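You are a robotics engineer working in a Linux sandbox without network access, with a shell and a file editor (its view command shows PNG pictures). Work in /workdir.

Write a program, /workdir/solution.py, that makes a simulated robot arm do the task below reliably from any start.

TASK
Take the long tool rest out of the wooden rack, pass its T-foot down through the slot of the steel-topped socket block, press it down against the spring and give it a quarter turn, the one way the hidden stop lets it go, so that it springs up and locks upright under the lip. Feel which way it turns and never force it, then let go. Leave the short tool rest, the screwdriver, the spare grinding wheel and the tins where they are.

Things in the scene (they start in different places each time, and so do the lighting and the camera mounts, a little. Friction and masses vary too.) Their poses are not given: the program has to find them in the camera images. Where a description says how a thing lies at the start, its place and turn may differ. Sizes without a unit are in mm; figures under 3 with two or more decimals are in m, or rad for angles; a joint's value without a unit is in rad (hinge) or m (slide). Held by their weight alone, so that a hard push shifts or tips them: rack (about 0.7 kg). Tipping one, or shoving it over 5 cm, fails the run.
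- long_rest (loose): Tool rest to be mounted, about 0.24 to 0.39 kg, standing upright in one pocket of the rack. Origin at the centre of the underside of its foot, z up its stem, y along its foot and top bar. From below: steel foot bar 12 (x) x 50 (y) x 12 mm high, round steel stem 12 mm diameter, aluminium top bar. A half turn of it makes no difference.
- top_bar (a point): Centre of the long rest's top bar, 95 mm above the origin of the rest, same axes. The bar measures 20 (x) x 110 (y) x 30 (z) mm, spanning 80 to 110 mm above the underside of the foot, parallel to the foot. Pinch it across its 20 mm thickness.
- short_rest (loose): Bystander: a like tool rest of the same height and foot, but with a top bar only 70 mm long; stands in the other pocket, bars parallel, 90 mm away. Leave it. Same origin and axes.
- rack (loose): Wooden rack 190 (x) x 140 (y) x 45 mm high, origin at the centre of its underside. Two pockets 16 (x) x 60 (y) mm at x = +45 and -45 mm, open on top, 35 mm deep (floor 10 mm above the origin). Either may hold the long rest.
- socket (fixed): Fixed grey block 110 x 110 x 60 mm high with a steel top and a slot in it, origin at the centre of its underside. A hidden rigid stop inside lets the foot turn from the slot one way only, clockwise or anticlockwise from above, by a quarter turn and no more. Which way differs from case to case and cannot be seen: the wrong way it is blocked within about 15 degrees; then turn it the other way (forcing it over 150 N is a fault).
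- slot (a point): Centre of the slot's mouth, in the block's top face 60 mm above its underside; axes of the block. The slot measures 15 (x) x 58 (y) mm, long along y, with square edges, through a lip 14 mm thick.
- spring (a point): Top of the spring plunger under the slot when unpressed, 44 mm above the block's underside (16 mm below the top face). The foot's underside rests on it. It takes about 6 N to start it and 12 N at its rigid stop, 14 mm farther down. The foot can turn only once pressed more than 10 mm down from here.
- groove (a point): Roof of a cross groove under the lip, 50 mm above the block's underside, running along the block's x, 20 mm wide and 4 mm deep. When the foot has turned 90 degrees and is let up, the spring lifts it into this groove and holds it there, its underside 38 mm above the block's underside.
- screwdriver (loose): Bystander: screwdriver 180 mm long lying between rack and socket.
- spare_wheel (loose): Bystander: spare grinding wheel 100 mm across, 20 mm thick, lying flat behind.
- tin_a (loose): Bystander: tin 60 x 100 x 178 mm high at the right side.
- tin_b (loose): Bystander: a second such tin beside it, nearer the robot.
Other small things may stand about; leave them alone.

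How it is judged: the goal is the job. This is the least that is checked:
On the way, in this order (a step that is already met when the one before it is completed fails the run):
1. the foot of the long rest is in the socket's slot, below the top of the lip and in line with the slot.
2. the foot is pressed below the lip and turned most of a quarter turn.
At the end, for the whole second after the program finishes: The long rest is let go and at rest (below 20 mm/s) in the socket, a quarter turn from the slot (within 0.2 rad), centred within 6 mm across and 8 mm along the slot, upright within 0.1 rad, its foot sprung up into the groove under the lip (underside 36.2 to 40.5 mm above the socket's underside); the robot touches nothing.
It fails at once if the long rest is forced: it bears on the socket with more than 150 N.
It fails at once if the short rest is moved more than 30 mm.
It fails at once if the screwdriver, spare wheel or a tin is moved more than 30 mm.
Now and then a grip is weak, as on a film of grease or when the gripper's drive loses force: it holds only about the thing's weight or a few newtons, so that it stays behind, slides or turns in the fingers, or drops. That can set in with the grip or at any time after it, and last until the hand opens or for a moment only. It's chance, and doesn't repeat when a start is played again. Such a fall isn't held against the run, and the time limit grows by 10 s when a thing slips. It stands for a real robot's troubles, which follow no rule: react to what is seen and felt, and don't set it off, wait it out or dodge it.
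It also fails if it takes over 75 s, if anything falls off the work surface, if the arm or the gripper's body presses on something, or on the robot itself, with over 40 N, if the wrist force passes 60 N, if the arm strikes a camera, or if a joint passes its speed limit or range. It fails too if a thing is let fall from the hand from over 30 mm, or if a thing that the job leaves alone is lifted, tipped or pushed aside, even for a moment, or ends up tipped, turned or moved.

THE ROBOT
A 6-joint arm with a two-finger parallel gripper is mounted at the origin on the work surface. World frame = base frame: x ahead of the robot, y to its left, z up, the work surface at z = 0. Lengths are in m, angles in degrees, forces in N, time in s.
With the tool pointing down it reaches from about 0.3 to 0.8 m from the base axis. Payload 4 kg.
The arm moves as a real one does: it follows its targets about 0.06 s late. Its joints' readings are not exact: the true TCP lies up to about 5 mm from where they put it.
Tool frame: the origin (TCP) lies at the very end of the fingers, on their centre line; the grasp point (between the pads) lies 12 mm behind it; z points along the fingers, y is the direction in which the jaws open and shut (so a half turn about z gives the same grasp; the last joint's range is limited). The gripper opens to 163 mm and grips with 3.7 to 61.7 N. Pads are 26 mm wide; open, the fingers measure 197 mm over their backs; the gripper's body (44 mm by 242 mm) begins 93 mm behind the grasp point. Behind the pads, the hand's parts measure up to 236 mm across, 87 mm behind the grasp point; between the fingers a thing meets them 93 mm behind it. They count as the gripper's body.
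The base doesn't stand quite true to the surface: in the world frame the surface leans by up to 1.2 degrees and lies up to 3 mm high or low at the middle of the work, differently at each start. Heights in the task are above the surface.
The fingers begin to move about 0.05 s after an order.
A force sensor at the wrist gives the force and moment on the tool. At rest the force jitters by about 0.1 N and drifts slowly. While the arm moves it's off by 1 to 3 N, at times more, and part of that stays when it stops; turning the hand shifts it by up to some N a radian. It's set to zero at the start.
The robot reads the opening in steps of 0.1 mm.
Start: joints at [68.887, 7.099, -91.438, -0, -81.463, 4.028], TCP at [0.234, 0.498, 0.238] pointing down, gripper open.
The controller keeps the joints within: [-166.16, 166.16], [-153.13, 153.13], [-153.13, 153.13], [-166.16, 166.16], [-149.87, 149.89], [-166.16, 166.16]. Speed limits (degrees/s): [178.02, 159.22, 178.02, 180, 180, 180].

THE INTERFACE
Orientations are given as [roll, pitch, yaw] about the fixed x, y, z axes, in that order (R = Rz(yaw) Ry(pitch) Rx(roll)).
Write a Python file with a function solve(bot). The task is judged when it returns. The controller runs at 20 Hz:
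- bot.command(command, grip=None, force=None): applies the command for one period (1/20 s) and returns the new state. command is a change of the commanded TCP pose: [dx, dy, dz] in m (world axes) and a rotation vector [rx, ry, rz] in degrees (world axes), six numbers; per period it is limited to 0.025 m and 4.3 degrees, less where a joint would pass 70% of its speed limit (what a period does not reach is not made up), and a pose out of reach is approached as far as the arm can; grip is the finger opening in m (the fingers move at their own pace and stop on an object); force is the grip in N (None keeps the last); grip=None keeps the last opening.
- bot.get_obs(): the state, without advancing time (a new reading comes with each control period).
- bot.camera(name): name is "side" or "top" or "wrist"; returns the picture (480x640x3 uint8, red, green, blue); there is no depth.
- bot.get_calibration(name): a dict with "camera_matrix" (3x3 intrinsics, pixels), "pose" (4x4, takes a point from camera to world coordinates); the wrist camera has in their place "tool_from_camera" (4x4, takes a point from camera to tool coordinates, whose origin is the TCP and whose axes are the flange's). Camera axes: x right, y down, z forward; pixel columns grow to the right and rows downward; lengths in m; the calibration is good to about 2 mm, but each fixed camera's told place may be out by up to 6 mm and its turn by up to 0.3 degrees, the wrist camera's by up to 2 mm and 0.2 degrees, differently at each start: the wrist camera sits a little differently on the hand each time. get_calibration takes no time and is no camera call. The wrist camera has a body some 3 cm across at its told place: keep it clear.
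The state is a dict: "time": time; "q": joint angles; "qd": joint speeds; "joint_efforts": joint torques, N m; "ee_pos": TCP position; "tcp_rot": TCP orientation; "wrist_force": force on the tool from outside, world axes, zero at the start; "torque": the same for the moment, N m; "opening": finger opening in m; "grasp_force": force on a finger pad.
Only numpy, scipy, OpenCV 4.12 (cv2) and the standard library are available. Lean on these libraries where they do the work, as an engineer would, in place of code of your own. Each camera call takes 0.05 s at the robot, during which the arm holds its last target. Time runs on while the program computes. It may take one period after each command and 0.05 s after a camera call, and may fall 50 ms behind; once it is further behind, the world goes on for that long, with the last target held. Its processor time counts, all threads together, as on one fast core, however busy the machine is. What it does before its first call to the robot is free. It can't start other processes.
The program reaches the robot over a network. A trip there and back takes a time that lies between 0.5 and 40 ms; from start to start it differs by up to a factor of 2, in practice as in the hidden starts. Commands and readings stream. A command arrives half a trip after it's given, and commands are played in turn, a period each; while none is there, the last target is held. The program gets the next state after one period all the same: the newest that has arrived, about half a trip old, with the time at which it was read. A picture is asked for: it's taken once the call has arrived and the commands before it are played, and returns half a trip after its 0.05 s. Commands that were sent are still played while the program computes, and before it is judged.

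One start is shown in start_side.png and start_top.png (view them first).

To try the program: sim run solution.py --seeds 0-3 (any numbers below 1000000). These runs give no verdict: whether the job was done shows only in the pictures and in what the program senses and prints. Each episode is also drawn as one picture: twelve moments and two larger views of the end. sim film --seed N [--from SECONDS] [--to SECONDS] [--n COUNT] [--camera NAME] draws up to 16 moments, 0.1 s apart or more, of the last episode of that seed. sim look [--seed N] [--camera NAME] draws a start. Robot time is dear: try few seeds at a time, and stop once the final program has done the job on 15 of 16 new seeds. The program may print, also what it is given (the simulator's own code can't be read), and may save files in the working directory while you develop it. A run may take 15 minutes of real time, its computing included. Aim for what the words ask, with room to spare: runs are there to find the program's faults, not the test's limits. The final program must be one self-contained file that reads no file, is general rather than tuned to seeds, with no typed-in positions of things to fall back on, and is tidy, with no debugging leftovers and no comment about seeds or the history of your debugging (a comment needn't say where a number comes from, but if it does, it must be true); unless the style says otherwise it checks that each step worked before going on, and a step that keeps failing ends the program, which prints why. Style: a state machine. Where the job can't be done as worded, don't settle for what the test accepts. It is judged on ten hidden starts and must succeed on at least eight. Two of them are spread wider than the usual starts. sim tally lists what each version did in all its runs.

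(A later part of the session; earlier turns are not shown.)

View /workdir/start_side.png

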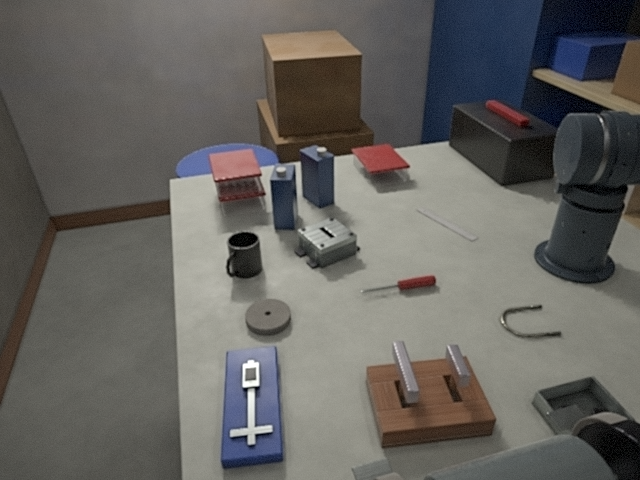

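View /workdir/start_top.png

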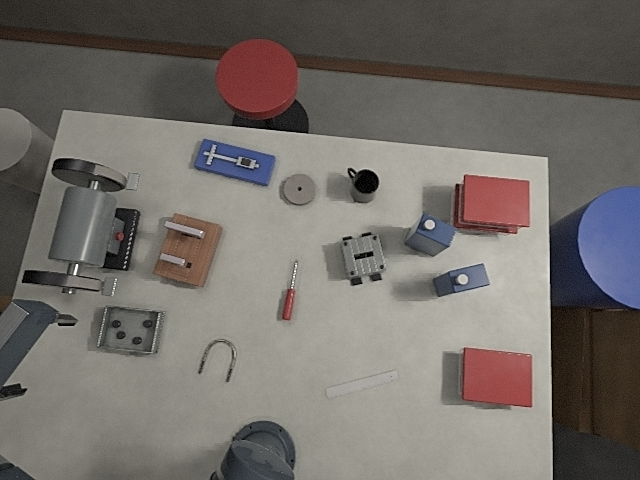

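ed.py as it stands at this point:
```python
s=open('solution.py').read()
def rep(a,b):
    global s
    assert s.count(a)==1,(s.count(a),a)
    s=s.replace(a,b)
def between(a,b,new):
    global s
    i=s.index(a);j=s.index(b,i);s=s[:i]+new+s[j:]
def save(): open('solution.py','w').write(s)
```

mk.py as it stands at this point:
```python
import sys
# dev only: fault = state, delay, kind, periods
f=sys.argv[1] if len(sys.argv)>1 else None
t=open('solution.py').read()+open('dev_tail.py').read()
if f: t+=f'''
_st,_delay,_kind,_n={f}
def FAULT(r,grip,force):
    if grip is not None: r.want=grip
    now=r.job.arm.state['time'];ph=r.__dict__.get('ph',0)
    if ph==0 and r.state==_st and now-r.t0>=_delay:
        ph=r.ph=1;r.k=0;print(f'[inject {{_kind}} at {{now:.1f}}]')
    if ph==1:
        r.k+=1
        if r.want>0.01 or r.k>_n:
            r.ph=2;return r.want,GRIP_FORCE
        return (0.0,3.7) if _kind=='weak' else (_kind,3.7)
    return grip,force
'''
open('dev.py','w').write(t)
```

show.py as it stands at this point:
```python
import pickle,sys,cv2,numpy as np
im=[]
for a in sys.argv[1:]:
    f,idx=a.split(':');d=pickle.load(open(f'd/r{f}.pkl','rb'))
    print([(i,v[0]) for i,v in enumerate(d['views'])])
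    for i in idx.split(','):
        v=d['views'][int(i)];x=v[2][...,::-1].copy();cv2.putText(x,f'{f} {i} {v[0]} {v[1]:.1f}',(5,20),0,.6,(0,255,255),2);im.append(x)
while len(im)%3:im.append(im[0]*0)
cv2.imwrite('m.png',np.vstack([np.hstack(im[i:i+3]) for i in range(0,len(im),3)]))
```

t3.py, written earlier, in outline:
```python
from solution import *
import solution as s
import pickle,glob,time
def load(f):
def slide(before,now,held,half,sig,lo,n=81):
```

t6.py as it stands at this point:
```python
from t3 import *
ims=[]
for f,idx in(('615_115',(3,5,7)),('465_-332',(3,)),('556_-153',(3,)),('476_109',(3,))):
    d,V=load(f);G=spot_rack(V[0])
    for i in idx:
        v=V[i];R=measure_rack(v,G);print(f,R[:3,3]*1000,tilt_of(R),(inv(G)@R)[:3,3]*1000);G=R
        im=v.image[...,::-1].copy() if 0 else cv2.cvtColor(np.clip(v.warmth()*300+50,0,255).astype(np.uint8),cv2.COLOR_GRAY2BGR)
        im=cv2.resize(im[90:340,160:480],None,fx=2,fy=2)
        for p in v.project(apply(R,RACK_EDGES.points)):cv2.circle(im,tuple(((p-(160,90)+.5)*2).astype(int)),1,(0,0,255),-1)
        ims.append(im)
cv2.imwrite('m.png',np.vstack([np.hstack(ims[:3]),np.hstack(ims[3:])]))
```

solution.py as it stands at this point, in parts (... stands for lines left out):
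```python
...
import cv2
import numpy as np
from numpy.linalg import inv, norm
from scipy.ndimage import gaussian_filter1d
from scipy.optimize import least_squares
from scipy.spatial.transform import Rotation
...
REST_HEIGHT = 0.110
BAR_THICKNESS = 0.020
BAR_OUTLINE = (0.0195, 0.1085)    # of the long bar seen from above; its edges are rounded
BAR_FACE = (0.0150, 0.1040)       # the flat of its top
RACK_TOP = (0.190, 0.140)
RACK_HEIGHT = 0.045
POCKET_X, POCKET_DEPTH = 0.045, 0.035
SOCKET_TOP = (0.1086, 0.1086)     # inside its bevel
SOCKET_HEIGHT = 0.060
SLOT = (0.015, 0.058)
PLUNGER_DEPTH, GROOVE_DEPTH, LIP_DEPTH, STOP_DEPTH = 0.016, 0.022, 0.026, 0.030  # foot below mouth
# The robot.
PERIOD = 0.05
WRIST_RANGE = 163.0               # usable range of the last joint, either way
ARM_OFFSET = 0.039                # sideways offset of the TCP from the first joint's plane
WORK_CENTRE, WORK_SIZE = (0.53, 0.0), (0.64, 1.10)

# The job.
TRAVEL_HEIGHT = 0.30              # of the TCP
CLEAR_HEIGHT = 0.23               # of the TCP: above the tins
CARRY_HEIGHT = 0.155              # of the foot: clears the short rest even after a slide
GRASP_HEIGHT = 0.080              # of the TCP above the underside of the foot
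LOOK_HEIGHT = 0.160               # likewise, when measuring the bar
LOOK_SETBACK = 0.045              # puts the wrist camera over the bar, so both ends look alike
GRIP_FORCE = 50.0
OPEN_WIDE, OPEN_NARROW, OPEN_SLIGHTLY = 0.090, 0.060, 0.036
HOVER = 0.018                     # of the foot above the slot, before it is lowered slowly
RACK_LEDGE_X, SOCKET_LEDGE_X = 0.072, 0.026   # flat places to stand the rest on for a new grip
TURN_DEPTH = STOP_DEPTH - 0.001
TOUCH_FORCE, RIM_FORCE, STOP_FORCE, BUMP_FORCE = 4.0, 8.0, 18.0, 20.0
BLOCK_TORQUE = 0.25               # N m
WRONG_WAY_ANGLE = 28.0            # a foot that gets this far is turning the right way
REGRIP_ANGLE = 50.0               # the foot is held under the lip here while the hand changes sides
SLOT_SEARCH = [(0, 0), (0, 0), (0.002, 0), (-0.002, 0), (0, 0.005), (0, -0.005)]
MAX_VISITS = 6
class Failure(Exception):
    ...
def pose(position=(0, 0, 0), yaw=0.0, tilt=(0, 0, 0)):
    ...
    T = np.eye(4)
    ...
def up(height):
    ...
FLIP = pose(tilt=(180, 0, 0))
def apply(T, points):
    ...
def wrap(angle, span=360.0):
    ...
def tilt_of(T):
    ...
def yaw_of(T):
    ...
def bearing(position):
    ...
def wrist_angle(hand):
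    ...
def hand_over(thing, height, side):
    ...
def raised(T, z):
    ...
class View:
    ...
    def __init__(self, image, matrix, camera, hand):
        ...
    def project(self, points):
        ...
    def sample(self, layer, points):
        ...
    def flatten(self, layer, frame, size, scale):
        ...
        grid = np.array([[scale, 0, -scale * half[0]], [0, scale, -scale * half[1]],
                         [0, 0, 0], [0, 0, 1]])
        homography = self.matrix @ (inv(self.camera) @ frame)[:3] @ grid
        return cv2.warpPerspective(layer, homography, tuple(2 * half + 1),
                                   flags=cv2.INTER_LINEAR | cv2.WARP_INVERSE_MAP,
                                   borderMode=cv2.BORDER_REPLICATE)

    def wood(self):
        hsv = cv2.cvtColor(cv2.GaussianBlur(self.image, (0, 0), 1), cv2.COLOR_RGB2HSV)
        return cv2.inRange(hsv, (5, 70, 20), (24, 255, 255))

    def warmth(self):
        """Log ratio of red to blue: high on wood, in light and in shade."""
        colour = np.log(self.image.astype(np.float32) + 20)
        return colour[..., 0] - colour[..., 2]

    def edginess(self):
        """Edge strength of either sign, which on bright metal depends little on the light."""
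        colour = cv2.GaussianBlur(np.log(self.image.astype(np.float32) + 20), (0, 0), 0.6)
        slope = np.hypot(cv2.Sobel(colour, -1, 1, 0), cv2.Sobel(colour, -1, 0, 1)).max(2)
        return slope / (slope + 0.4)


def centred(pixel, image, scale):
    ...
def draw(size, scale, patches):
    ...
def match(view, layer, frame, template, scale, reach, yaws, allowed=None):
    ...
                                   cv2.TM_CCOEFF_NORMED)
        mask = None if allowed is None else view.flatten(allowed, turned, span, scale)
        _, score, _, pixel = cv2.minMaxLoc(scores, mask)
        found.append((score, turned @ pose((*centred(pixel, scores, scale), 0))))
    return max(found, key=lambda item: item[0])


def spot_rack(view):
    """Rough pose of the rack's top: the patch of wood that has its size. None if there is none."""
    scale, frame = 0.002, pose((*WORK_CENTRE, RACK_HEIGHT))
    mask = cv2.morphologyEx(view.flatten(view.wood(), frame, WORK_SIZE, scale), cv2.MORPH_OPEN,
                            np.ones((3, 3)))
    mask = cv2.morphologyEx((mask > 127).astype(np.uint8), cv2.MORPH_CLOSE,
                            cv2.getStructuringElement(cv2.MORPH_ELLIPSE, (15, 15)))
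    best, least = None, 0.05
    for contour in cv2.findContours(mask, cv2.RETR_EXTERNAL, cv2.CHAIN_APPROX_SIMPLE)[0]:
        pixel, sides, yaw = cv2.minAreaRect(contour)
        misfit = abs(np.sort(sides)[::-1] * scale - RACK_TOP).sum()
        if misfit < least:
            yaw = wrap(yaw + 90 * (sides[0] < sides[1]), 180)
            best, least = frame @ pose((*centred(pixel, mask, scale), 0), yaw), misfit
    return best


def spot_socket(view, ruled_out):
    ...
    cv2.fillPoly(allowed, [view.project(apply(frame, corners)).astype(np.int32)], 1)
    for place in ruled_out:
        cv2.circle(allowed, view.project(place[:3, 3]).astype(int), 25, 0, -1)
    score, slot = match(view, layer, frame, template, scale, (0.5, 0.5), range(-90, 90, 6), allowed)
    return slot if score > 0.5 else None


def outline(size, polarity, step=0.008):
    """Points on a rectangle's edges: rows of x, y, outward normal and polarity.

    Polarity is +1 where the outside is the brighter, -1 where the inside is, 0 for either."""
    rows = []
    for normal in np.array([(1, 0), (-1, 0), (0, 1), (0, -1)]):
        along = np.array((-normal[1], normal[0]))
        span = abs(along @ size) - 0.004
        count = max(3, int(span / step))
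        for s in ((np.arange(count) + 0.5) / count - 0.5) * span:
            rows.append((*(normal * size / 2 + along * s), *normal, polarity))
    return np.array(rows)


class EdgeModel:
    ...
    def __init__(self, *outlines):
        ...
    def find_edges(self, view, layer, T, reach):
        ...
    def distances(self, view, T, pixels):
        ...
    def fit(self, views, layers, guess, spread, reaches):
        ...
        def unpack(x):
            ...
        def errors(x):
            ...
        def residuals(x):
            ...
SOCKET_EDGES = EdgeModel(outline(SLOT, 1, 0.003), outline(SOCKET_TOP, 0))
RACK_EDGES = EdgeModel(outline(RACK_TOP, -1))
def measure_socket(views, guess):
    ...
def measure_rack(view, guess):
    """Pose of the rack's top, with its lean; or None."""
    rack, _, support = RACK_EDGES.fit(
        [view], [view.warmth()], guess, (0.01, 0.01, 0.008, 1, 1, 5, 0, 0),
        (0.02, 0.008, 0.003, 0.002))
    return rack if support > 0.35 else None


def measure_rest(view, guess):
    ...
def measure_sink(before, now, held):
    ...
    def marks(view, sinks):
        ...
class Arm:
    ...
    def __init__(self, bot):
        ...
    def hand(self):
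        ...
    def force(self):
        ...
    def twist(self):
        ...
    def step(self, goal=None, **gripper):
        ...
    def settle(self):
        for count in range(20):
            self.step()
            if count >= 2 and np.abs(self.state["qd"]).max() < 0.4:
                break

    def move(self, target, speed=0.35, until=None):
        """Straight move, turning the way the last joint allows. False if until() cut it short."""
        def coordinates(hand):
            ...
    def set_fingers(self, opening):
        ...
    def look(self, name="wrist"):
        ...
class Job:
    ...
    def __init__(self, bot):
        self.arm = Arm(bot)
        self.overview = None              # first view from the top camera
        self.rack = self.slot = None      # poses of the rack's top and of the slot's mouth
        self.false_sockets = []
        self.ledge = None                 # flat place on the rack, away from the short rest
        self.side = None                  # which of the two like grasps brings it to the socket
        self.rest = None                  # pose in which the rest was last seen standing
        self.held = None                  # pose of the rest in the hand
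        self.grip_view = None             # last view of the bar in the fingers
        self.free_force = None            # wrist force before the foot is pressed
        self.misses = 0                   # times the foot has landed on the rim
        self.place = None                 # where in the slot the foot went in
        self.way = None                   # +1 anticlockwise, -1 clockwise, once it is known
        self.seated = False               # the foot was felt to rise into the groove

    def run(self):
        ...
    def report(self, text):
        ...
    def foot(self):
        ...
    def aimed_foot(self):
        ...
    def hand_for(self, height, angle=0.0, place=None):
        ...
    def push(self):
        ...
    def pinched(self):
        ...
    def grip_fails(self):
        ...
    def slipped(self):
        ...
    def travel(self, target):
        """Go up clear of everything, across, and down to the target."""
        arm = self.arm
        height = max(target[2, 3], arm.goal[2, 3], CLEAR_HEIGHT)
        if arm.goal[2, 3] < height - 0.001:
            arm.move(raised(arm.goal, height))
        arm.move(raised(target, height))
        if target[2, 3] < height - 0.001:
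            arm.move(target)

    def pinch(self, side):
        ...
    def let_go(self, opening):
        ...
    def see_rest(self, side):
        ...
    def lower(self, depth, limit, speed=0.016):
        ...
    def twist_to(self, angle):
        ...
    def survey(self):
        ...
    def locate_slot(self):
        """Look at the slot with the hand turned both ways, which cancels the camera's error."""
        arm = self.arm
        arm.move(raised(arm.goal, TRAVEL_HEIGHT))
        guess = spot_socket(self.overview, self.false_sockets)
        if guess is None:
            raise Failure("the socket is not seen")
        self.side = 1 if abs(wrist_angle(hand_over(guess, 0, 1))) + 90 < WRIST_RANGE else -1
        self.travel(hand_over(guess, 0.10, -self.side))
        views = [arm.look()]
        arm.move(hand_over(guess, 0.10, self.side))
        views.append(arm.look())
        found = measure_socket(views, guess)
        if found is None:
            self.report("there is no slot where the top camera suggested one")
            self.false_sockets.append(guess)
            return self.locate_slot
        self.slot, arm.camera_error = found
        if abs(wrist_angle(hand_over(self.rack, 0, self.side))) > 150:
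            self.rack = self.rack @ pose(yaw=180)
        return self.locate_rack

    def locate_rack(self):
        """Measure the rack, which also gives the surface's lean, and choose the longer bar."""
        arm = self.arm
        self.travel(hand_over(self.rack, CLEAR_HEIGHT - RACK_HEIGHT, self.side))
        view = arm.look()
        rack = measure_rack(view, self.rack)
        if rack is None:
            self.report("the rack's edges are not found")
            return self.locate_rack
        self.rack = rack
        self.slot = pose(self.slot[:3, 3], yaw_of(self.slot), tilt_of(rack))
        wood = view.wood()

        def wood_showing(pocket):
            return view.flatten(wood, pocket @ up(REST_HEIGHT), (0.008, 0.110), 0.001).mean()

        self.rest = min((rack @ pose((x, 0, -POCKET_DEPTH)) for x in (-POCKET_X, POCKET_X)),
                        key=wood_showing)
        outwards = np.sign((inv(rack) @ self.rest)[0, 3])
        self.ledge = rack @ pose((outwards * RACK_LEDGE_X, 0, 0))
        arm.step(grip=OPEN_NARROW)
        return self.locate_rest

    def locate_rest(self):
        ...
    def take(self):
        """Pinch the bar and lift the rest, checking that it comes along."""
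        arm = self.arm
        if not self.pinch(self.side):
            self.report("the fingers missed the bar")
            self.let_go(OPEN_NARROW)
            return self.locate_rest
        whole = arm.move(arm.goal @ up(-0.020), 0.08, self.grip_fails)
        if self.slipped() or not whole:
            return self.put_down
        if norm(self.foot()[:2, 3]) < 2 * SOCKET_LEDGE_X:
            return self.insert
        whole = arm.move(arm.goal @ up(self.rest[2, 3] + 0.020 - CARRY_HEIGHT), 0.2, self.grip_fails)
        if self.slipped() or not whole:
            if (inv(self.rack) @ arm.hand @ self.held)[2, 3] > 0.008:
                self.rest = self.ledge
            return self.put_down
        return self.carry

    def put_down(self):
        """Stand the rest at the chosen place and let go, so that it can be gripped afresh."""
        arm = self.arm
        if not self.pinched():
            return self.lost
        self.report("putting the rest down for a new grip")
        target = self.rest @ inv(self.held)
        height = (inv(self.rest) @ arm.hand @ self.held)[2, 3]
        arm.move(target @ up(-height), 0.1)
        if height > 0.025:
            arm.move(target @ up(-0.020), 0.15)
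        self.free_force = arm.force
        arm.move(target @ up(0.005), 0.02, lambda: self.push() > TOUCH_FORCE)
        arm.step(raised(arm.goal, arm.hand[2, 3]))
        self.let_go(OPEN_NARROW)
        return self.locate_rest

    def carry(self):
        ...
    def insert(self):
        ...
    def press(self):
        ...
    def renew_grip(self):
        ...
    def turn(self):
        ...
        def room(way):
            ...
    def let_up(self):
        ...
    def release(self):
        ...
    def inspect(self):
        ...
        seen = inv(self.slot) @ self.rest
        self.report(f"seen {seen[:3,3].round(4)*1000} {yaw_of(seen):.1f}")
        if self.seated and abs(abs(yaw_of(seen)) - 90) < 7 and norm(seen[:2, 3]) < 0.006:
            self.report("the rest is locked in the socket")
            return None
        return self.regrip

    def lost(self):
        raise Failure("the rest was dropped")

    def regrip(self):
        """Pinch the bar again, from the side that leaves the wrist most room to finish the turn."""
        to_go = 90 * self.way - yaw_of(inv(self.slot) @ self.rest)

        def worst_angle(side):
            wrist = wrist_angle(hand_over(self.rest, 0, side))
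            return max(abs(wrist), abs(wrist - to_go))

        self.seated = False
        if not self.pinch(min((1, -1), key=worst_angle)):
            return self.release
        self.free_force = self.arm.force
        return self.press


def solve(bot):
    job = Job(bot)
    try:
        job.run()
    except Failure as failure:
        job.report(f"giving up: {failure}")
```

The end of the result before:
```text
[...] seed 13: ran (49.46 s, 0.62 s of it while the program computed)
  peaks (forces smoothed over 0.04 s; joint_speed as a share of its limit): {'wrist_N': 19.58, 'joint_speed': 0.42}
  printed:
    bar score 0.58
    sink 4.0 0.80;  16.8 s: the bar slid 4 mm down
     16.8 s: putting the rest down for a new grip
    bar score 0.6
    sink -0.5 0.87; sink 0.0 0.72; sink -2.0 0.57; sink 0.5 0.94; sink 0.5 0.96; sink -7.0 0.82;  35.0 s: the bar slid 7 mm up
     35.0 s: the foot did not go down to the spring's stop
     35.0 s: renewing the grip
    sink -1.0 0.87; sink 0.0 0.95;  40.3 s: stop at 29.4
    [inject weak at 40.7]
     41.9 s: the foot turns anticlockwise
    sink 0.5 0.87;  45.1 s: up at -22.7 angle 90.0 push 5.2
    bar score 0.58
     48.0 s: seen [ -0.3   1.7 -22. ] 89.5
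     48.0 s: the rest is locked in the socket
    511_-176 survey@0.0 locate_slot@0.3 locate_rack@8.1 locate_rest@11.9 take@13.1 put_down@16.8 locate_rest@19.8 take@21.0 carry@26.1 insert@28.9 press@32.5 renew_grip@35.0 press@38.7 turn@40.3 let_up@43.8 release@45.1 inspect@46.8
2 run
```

```bash
cd /workdir; python3 - <<'E'
from ed import *
rep('''    def lost(self):
''','''    def lost(self):
        self.arm.step(grip=OPEN_WIDE)
        self.arm.move(raised(self.arm.goal, TRAVEL_HEIGHT))
        self.arm.move(pose((0.30, 0.35, TRAVEL_HEIGHT), 45) @ FLIP)
        self.arm.look("top"); self.arm.look("side")
''')
save()
E
python3 mk.py "('carry',0.8,0.0215,6)"; sim run dev.py --seeds 14,15,16 | grep -v drawn;  python3 mk.py "('take',4.2,0.0215,6)"; sim run dev.py --seeds 17 | grep -v drawn; python3 mk.py "('insert',0.5,0.0215,6)"; sim run dev.py --seeds 18,19 | grep -v drawn
```

```text
seed 14: ran (24.8 s, 0.46 s of it while the program computed)
  peaks (forces smoothed over 0.04 s; joint_speed as a share of its limit): {'wrist_N': 5.28, 'joint_speed': 0.42}
  printed:
    bar score 0.67
    sink 0.0 0.91; sink -0.5 0.85; [inject 0.0215 at 18.3]
     19.7 s: the bar is not where it was in the fingers
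     23.5 s: giving up: the rest was dropped
    504_-209 survey@0.0 locate_slot@0.3 locate_rack@8.3 locate_rest@11.3 take@12.6 carry@17.5 put_down@19.7 lost@19.7
seed 15: ran (24.89 s, 0.47 s of it while the program computed)
  peaks (forces smoothed over 0.04 s; joint_speed as a share of its limit): {'wrist_N': 5.7, 'joint_speed': 0.42}
  printed:
    bar score 0.64
    sink 0.0 0.92; sink 0.0 0.88; [inject 0.0215 at 18.7]
     20.3 s: the bar is not where it was in the fingers
     23.6 s: giving up: the rest was dropped
    649_199 survey@0.0 locate_slot@0.3 locate_rack@8.2 locate_rest@11.5 take@12.7 carry@17.9 put_down@20.3 lost@20.3
seed 16: ran (25.88 s, 0.47 s of it while the program computed)
  peaks (forces smoothed over 0.04 s; joint_speed as a share of its limit): {'wrist_N': 5.83, 'joint_speed': 0.42}
  printed:
    bar score 0.66
    sink 0.0 0.90; sink -0.5 0.89; [inject 0.0215 at 19.0]
     20.6 s: the bar is not where it was in the fingers
     24.6 s: giving up: the rest was dropped
    461_-325 survey@0.0 locate_slot@0.3 locate_rack@8.6 locate_rest@12.0 take@13.2 carry@18.2 put_down@20.6 lost@20.6
3 run
seed 17: stopped at 1.32 s: the program stopped with an error, or used up its computing time (1.32 s)
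  peaks (forces smoothed over 0.04 s; joint_speed as a share of its limit): {'wrist_N': 0.04, 'joint_speed': 0.0}
  printed:
    Traceback (most recent call last):
      File "/workdir/dev.py", line 844, in solve
        k=f"{job.slot[0,3]*1000:.0f}_{job.slot[1,3]*1000:.0f}"
             ~~~~~~~~^^^^^
    TypeError: 'NoneType' object is not subscriptable
      0.2 s: the rack is not seen
      0.4 s: the rack is not seen
      0.7 s: the rack is not seen
      0.9 s: the rack is not seen
      1.1 s: the rack is not seen
      1.3 s: the rack is not seen
      1.3 s: giving up: step 'survey' keeps failing
1 run
seed 18: ran (36.23 s, 0.58 s of it while the program computed)
  peaks (forces smoothed over 0.04 s; joint_speed as a share of its limit): {'wrist_N': 17.36, 'joint_speed': 0.42}
  printed:
    bar score 0.58
    sink 0.0 0.95; sink 0.0 0.89; sink 3.5 0.82;  20.5 s: the bar slid 4 mm down
     20.5 s: putting the rest down for a new grip
    bar score 0.56
    sink 0.0 0.85; [inject 0.0215 at 29.9]
     30.6 s: the bar is not where it was in the fingers
     34.9 s: giving up: the rest was dropped
    594_-221 survey@0.0 locate_slot@0.3 locate_rack@8.2 locate_rest@11.7 take@12.8 carry@18.0 put_down@20.5 locate_rest@24.8 take@25.8 insert@29.4 put_down@30.6 lost@30.6
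seed 19: ran (27.12 s, 0.47 s of it while the program computed)
  peaks (forces smoothed over 0.04 s; joint_speed as a share of its limit): {'wrist_N': 5.31, 'joint_speed': 0.42}
  printed:
    bar score 0.64
    sink 0.0 0.95; sink -0.5 0.84; sink 1.5 0.81; [inject 0.0215 at 21.0]
     21.6 s: the bar is not where it was in the fingers
     25.8 s: giving up: the rest was dropped
    400_-166 survey@0.0 locate_slot@0.3 locate_rack@8.0 locate_rest@11.6 take@12.7 carry@17.9 insert@20.5 put_down@21.6 lost@21.6
2 run
```

```bash
cd /workdir; sim look --seed 17 --camera top; cp $(ls -t pics/look* | head -1) l17.png; python3 show.py 504_-209:-2 649_199:-2 461_-325:-2 594_-221:-2 400_-166:-2 >/dev/null; python3 -c "
import cv2
m=cv2.imread('m.png');m[480:,1280:]=cv2.imread('l17.png');cv2.imwrite('m.png',m)"
```

View /workdir/m.png

```text
picture: /workdir/pics/look_9.png
```

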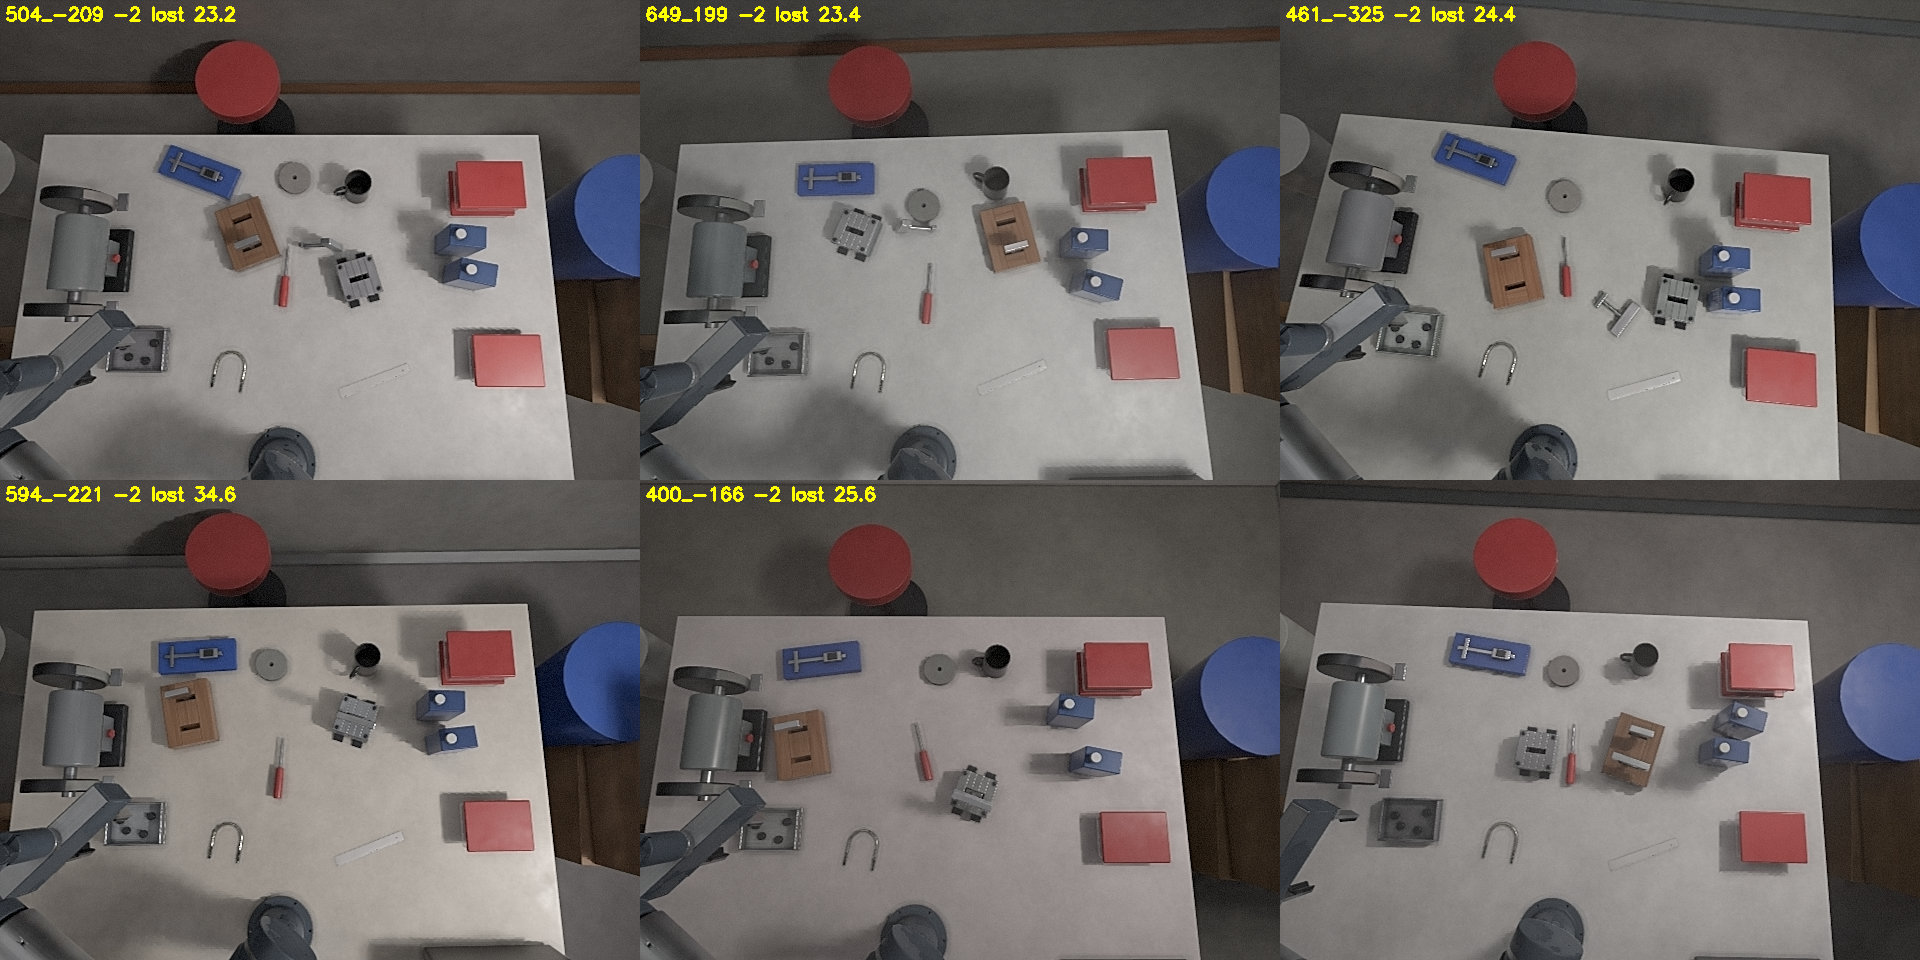

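```bash
cd /workdir; cat > v7.py <<'E'
from t3 import *
import glob
im=cv2.imread('l17.png')[...,::-1].copy();v=View(im,None,None,None)
hsv=cv2.cvtColor(cv2.GaussianBlur(im,(0,0),1),cv2.COLOR_RGB2HSV)
print(hsv[245:300:6,335:380:6].transpose(2,0,1))
cv2.imwrite('m.png',cv2.resize(np.hstack([im[200:340,260:420,::-1],cv2.cvtColor(v.wood(),cv2.COLOR_GRAY2BGR)[200:340,260:420]]),None,fx=4,fy=4))
for f in glob.glob('d/r*.pkl'):
    d=pickle.load(open(f,'rb'));v=View(*d['views'][0][2:])
    h=cv2.cvtColor(v.flatten(v.image,d['rack'],(.03,.1),.002),cv2.COLOR_RGB2HSV).reshape(-1,3);print(np.median(h,0),end=' ')
E
python3 v7.py
```

View /workdir/m.png

```text
[[[  9  11  11  10  11  11  11  11]
  [ 10  11  11  12  15  10  13  11]
  [ 10  11  11  12  11  12  11  12]
  [ 11  11  10  11  11  12  11  12]
  [ 11  11  11  12  11  11  11  11]
  [ 10  13  11  12  12  11  12  10]
  [ 11  13  15   0  12  12  11  10]
  [ 11  11  11  11  13  15  11   9]
  [ 11  11  12  11  11  12  11   9]
  [ 13  10  12  12  11  12  12   9]]

 [[ 33  80  75  29  59  74  74  64]
  [ 57  79  64  11   3   5  20  76]
  [ 70  77  74  63  69  47  44  76]
  [ 69  67  68  76  77  76  80  73]
  [ 70  75  78  76  80  80  78  52]
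  [  6  13  48  72  78  77  78  26]
  [ 58  21   4   4  18  55  74  16]
  [ 73  72  69  47  21   3  46  14]
  [ 67  68  74  81  79  73  34  14]
  [ 23  39  63  74  82  78  20  15]]

 [[ 99 112 109 134 104 111 110 112]
  [103 107 108 115 150 154 153 117]
  [ 84  89  96  73  70  71 110 117]
  [ 78  80  79  84 106 110 108 108]
  [ 91  82  82 108 111 111 114 118]
  [139 137 100 110 115 113 117 146]
  [ 96  87 135 144 142 106 111 148]
  [ 87  78  89  87 109 146 106 132]
  [ 76  79  89 104 106 105 128 125]
  [ 76  79  81 107 109 108 129 121]]]
[ 11. 121.  80.] [ 12. 106. 109.] [ 11. 109. 109.] [11. 78. 93.] [ 12. 108. 113.] [ 11.  88. 107.] [ 12. 103. 100.] [ 12. 100. 101.] [ 12. 101.  97.] [ 12.  95. 101.] [ 11.  93. 128.] [ 11. 106. 106.] [ 11. 102. 108.] [ 12. 102.  98.] [ 11.  96. 115.] [ 12.  92. 111.] [ 11.  94. 100.] [12. 98. 97.] [ 12. 100. 107.]
```

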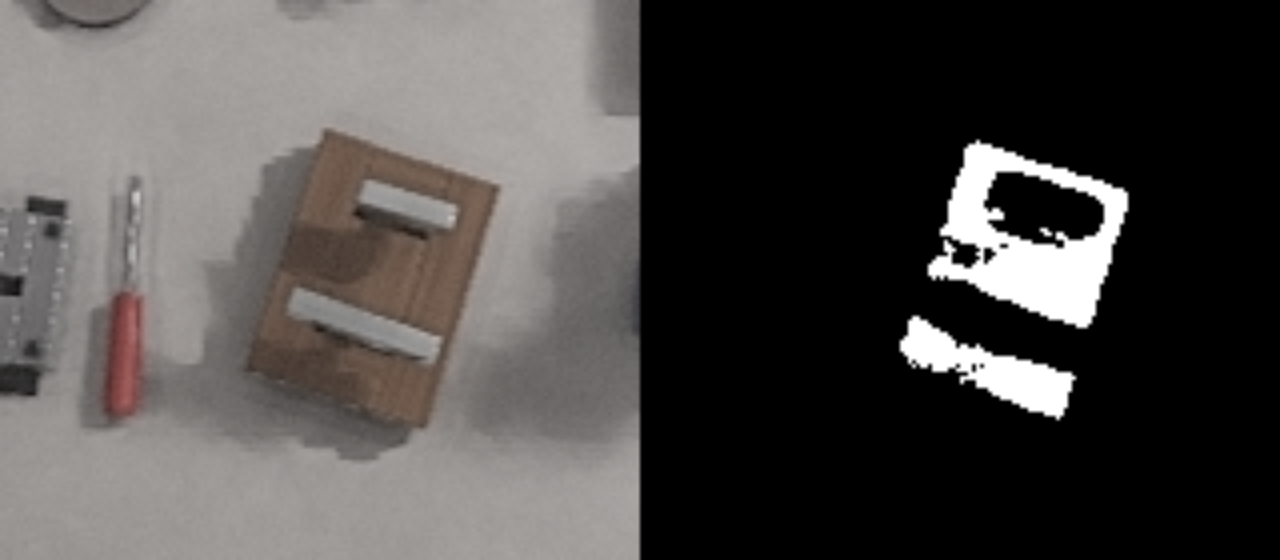

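```bash
cd /workdir; python3 - <<'E'
from ed import *
between("    def wood(self):","    def edginess",'''    def brownness(self):
        """High where red exceeds green and green exceeds blue: on wood, in light and in shade."""
        red, green, blue = cv2.split(np.log(cv2.GaussianBlur(self.image, (0, 0), 0.7)
                                            .astype(np.float32) + 20))
        return 2 * np.minimum(red - green, green - blue)

''')
between("def spot_rack","def outline",'''def spot(view, layer, template, scale, height, ruled_out=()):
    """Rough pose of a template anywhere in the work area, but not at a place ruled out; or None."""
    frame = pose((*WORK_CENTRE, height))
    corners = np.array([(-1, -1, 0), (1, -1, 0), (1, 1, 0), (-1, 1, 0)]) * (*WORK_SIZE, 0) / 2
    allowed = np.zeros(layer.shape, np.uint8)
    cv2.fillPoly(allowed, [view.project(apply(frame, corners)).astype(np.int32)], 1)
    for place in ruled_out:
        cv2.circle(allowed, view.project(place[:3, 3]).astype(int), 25, 0, -1)
    reach = np.full(2, norm(WORK_SIZE) / 2)
    score, found = match(view, layer, frame, template, scale, reach, range(-90, 90, 5), allowed)
    print("spot", round(score, 2), end=" ")
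    return found if score > 0.45 else None


def spot_rack(view):
    """The rack's top is a brown rectangle."""
    scale = 0.004
    template = draw(np.add(RACK_TOP, 0.04), scale, [((0, 0), RACK_TOP, 1)])
    return spot(view, view.brownness(), template, scale, RACK_HEIGHT)


def spot_socket(view, ruled_out):
    """The socket's top is a dark slot between four dark bolts."""
    scale = 0.0025
    bolts = [((x, y), (0.011, 0.011), -0.7) for x in (-0.044, 0.044) for y in (-0.044, 0.044)]
    template = draw(SOCKET_TOP, scale, [((0, 0), SLOT, -1)] + bolts)
    without_glints = cv2.morphologyEx(cv2.cvtColor(view.image, cv2.COLOR_RGB2GRAY), cv2.MORPH_OPEN,
                                      np.ones((2, 2))).astype(np.float32)
    return spot(view, without_glints, template, scale, SOCKET_HEIGHT, ruled_out)


''')
rep("[view.warmth()]","[view.brownness()]")
rep("wood = view.wood()","wood = view.brownness()")
rep("TRAVEL_HEIGHT = 0.30              # of the TCP","START_HEIGHT = 0.32               # of the TCP, when it sets off across the bench")
rep("arm.move(raised(arm.goal, TRAVEL_HEIGHT))\n        guess","guess")
rep("        arm.step(grip=OPEN_WIDE)\n        return self.locate_slot","        arm.step(grip=OPEN_WIDE)\n        arm.move(raised(arm.goal, START_HEIGHT))\n        return self.locate_slot")
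rep('''        height = max(target[2, 3], arm.goal[2, 3], CLEAR_HEIGHT)
        if arm.goal[2, 3] < height - 0.001:
            arm.move(raised(arm.goal, height))
        arm.move(raised(target, height))
        if target[2, 3] < height - 0.001:
            arm.move(target)
''','''        if arm.goal[2, 3] < CLEAR_HEIGHT - 0.01:
            arm.move(raised(arm.goal, CLEAR_HEIGHT))
        if target[2, 3] < CLEAR_HEIGHT - 0.01:
            arm.move(raised(target, CLEAR_HEIGHT))
        arm.move(target)
''')
rep('''        self.travel(hand_over(guess, 0.10, -self.side))
''','''        wrist = wrist_angle(hand_over(guess, 0, -self.side))
        excess = wrist - np.clip(wrist, -WRIST_RANGE + 5, WRIST_RANGE - 5)
        self.travel(hand_over(guess @ pose(yaw=excess), SLOT_LOOK_HEIGHT, -self.side))
''')
rep("hand_over(guess, 0.10, self.side)","hand_over(guess, SLOT_LOOK_HEIGHT, self.side)")
rep("LOOK_SETBACK =","SLOT_LOOK_HEIGHT = 0.10           # of the TCP above the slot, when measuring it\nLOOK_SETBACK =")
rep('''.max() < 0.4:
                break
''','''.max() < 0.4:
                break
        miss = inv(self.goal) @ self.hand
        if norm(miss[:3, 3]) > 0.010 or abs(yaw_of(miss)) > 4:
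            self.goal = self.hand         # the controller did not follow: go on from where it is
''')
between("    def lost(self):","    def regrip","")
between("    def regrip(self):","def solve",'''    def regrip(self):
        """Pinch the bar again, from the side that leaves the wrist most room to finish the turn."""
        angle = yaw_of(inv(self.slot) @ self.rest)

        def worst_angle(side):
            wrist = wrist_angle(hand_over(self.rest, 0, side))
            return max(abs(wrist), abs(wrist + angle - 90 * self.way))

        self.seated = False
        if not self.pinch(min((1, -1), key=worst_angle) if self.way else self.side):
            return self.lost
        self.free_force = self.arm.force
        self.arm.move(self.hand_for(self.foot()[2, 3], angle if self.way else 0), 0.03)
        return self.press

    def lost(self):
        """The rest is not where it should be: look wherever it could still be standing."""
        self.report("looking for the rest")
        self.let_go(OPEN_WIDE)
        in_slot = self.slot @ up(-PLUNGER_DEPTH)
        places = [self.rest] if self.way else [in_slot, self.pocket, self.rest]
        for place in sorted(places, key=lambda p: norm((p - self.arm.hand)[:2, 3])):
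            side = np.sign(self.held[0, 1]) if self.way else self.side
            self.rest = place
            self.travel(hand_over(place, LOOK_HEIGHT, side))
            if not self.see_rest(side):
                continue
            if place is in_slot:
                self.place = np.zeros(2)
                self.rest = in_slot @ pose((0, (inv(in_slot) @ self.rest)[1, 3], 0))
            return self.regrip if self.way or place is in_slot else self.take
        raise Failure("the rest is not standing in the rack or on the socket; it may have fallen")


''')
rep('''        self.rest = min((rack @ pose((x, 0, -POCKET_DEPTH)) for x in (-POCKET_X, POCKET_X)),
                        key=wood_showing)
''','''        pockets = [rack @ pose((x, 0, -POCKET_DEPTH)) for x in (-POCKET_X, POCKET_X)]
        self.rest = self.pocket = min(pockets, key=wood_showing)
''')
rep("        arm.step(grip=OPEN_NARROW)\n        return self.locate_rest","        return self.locate_rest")
rep("        if not self.pinch(self.side):\n","        arm.step(grip=OPEN_NARROW)\n        if not self.pinch(self.side):\n")
rep("        self.ledge = None ","        self.pocket = None                # pose of the floor of the long rest's pocket\n        self.ledge = None ")
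rep('''        height = (inv(self.rest) @ arm.hand @ self.held)[2, 3]
        arm.move(target @ up(-height), 0.1)
''','''        *offset, height = (inv(self.rest) @ arm.hand @ self.held)[:3, 3]
        if norm(offset) > 0.010:
            height = max(height, 0.012)
            arm.move(target @ up(-height), 0.1)
''')
save()
E
cat > t8.py <<'E'
from t3 import *
import glob
for f in sorted(glob.glob('d/r*.pkl')):
    d=pickle.load(open(f,'rb'));V=[View(*v[2:]) for v in d['views']];t=time.time()
    G=spot_rack(V[0]);S=spot_socket(V[0],[G]);t=time.time()-t;S2=spot_socket(V[0],[G,S]);G2=spot(V[0],V[0].brownness(),draw(np.add(RACK_TOP,.04),.004,[((0,0),RACK_TOP,1)]),.004,.045,[G])
    R=measure_rack(V[3],G)
    w=[V[3].flatten(V[3].brownness(),R@pose((x,0,.075)),(.008,.11),.001).mean() for x in(-.045,.045)]
    print(f[3:-4],(G-d['rack'])[:3,3]*1000,round(wrap(yaw_of(G)-yaw_of(R),180),1),(S-d['slot'])[:2,3]*1000,round(yaw_of(S)-yaw_of(d['slot']),1),(R-d['rack'])[:3,3]*1000,tilt_of(R)[:2]-tilt_of(d['rack'])[:2],np.array(w)*100,round(t,2))
E
python3 t8.py; python3 show.py 640_192:7,8,9 594_-221:7,8,9 >/dev/null
```

View /workdir/m.png

```text
spot 0.72 spot 0.85 spot 0.73 spot 0.46 400_-166 [ 5.1 -3.4 -2. ] -1.5 [ 2.6 -0.6] -0.4 [ 0.   0.4 -0.8] [-0.3  0.1] [-5.2  3.5] 0.66
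spot 0.76 spot 0.87 spot 0.57 spot 0.49 432_-161 [ 4.2 -9.6 -3.6] 0.8 [-2.4 -6.5] -0.3 [ 0.1  0.3 -0.7] [-0.3 -0. ] [-2.5  5.5] 0.58
spot 0.79 spot 0.87 spot 0.68 spot 0.5 435_132 [-1.5 -3.3 -2.9] -1.0 [-1.4 -5.6] -0.0 [-0.1 -0.  -0.8] [-0.1 -0.1] [-1.4  6.9] 0.75
spot 0.79 spot 0.85 spot 0.59 spot 0.43 437_-242 [ 9.7 -4.   3.5] -0.2 [ 1.8 -3. ] -3.2 [-0.   0.2 -0.1] [-0.3 -0.1] [7.4 0.4] 0.52
spot 0.74 spot 0.89 spot 0.63 spot 0.48 461_-325 [-1.2 -7.1 -0.1] 0.5 [ -8.1 -12. ] 1.6 [-0.   0.2 -0.6] [-0.1  0. ] [-3.4  4.7] 0.65
spot 0.76 spot 0.89 spot 0.67 spot 0.46 465_-332 [-1.  -2.8  3.4] 0.5 [-5.7 -0.2] -1.3 [ 0.   0.2 -0.8] [ 0. -0.] [-2.8  4.4] 0.51
spot 0.77 spot 0.85 spot 0.68 spot 0.51 476_109 [-2.5 -3.3  4. ] 0.2 [ 4.5 -3.3] -2.0 [ 0.1 -0.1 -0.9] [0.2 0.4] [-3.   5.8] 0.78
spot 0.71 spot 0.85 spot 0.71 spot 0.51 486_-55 [ 2.2 -7.6 -2.7] -1.3 [-2.5 -7.7] 1.9 [-0.   0.2 -0.6] [-0. -0.] [ 4.3 -3. ] 0.76
spot 0.73 spot 0.86 spot 0.62 spot 0.51 504_-209 [ 2.3 -1.3  3.9] -2.2 [-2.8 -2.9] -2.1 [-0.   0.2 -0.9] [-0.1  0. ] [ 4.6 -2.8] 0.78
spot 0.75 spot 0.88 spot 0.64 spot 0.47 511_-176 [ 7.3 -1.6 -1. ] -3.0 [ 2.8 -1. ] 0.4 [-0.2 -0.1 -0.8] [ 0.  -0.3] [-2.1  4.1] 0.77
spot 0.76 spot 0.82 spot 0.72 spot 0.52 533_242 [ 1.  -7.   0.9] -2.4 [ -0.1 -10.5] 1.5 [ 0.1  0.2 -0.5] [-0.1  0.1] [-3.9  4.4] 0.52
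spot 0.77 spot 0.81 spot 0.68 spot 0.48 556_-153 [ 0.7 -7.7  4. ] 1.3 [ -1.3 -11. ] 0.6 [ 0.2  0.1 -0.4] [-0.   0.3] [ 6.5 -1.6] 0.52
spot 0.79 spot 0.8 spot 0.67 spot 0.46 563_195 [-7.8 -1.5  5.4] 1.3 [-7.5 -7.7] 1.0 [-0.2  0.  -0.3] [-0.1 -0.4] [-0.9  8.1] 0.77
spot 0.78 spot 0.9 spot 0.59 spot 0.47 565_-205 [ 0.1 -7.5  3.5] 0.9 [-4.3 -0.2] -0.6 [ 0.1  0.2 -0.9] [ 0.1 -0.1] [ 5.7 -2.1] 0.52
spot 0.78 spot 0.77 spot 0.71 spot 0.6 
Traceback (most recent call last):
  File "/workdir/t8.py", line 7, in <module>
    w=[V[3].flatten(V[3].brownness(),R@pose((x,0,.075)),(.008,.11),.001).mean() for x in(-.045,.045)]
                                     ~^~~~~~~~~~~~~~~~~
ValueError: matmul: Input operand 0 does not have enough dimensions (has 0, gufunc core with signature (n?,k),(k,m?)->(n?,m?) requires 1)
```

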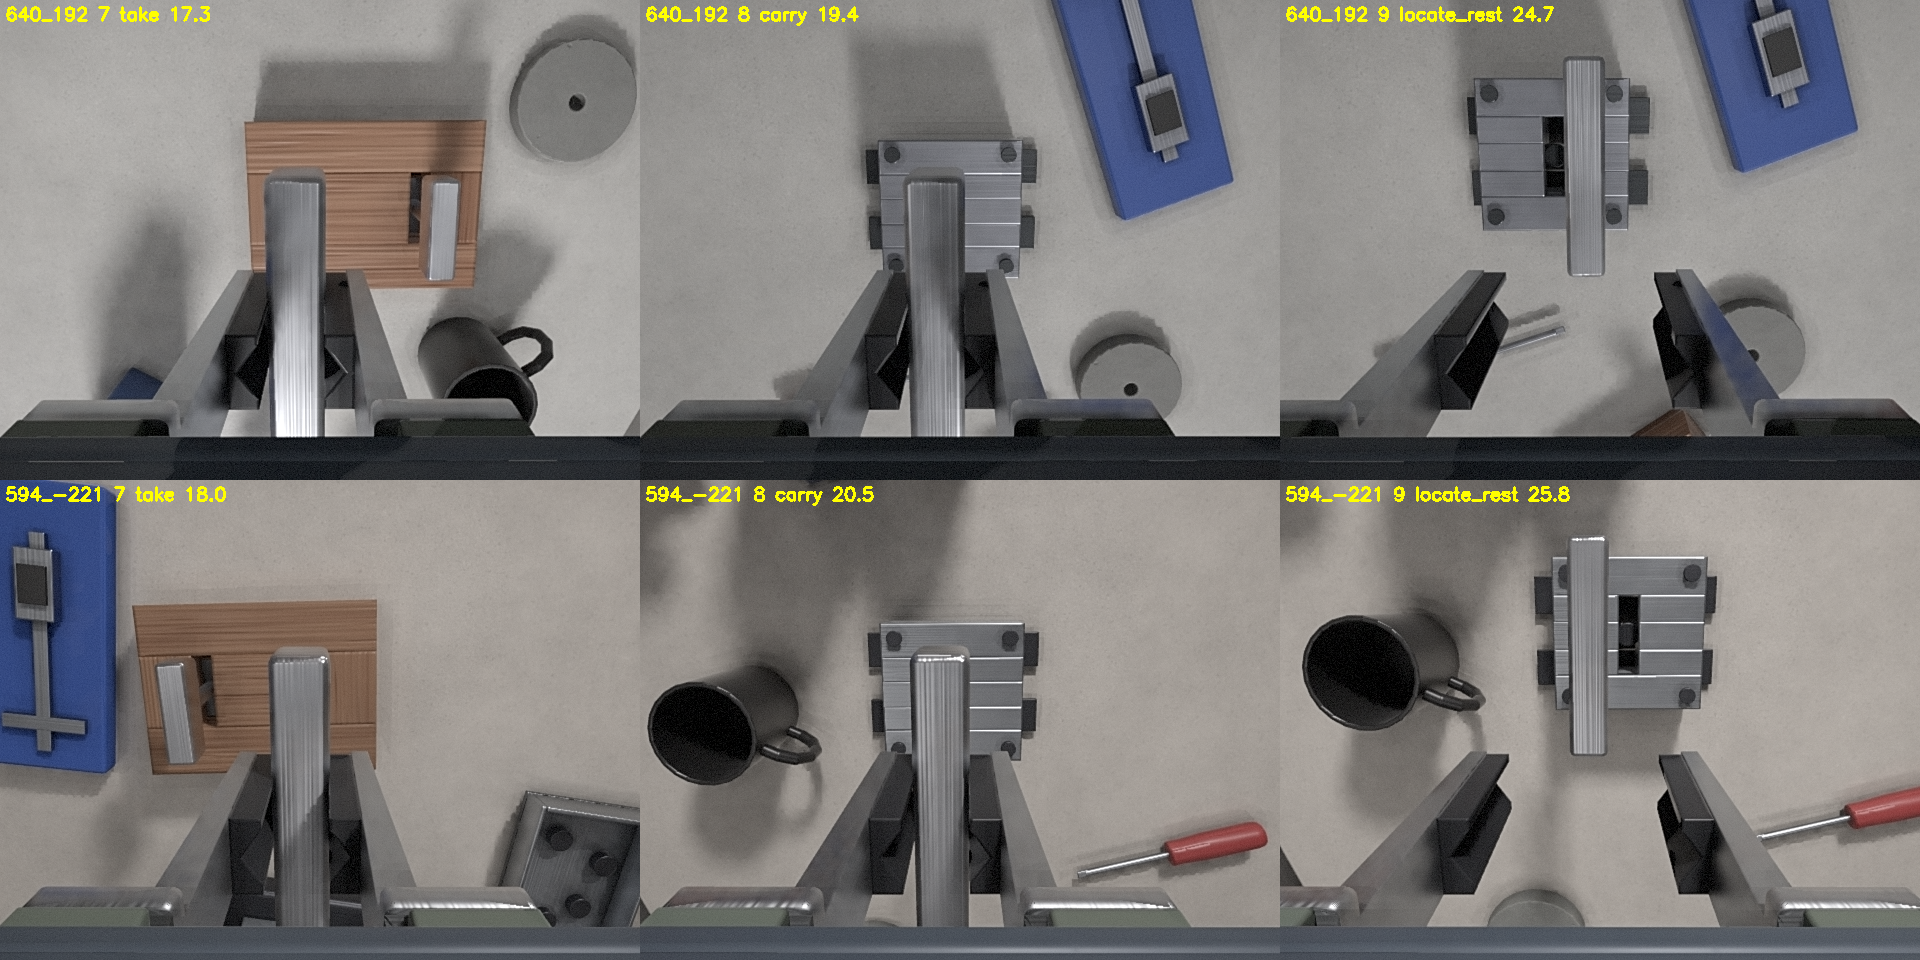

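```bash
cd /workdir; cat > t6.py <<'E'
from t3 import *
d,V=load('580_313');G=spot_rack(V[0]);v=V[3];print((G-d['rack'])[:3,3]*1000,yaw_of(G),yaw_of(d['rack']))
R,_,s=RACK_EDGES.fit([v],[v.brownness()],G,(0.01, 0.01, 0.008, 1, 1, 5, 0, 0),(0.02, 0.008, 0.003, 0.002));print(s,yaw_of(R))
im=cv2.cvtColor(np.clip(v.brownness()*500+50,0,255).astype(np.uint8),cv2.COLOR_GRAY2BGR)
for p in v.project(apply(R,RACK_EDGES.points)):cv2.circle(im,tuple(p.astype(int)),1,(0,0,255),-1)
cv2.imwrite('m.png',np.hstack([im,v.image[...,::-1],cv2.cvtColor(np.clip(V[0].brownness()*500+50,0,255).astype(np.uint8),cv2.COLOR_GRAY2BGR)]))
E
python3 t6.py
```

View /workdir/m.png

```text
spot 0.78 [-2.7 -1.7 -0.4] -5.0 -5.4418079193044795
0.30434782608695654 -5.447155844154024
```

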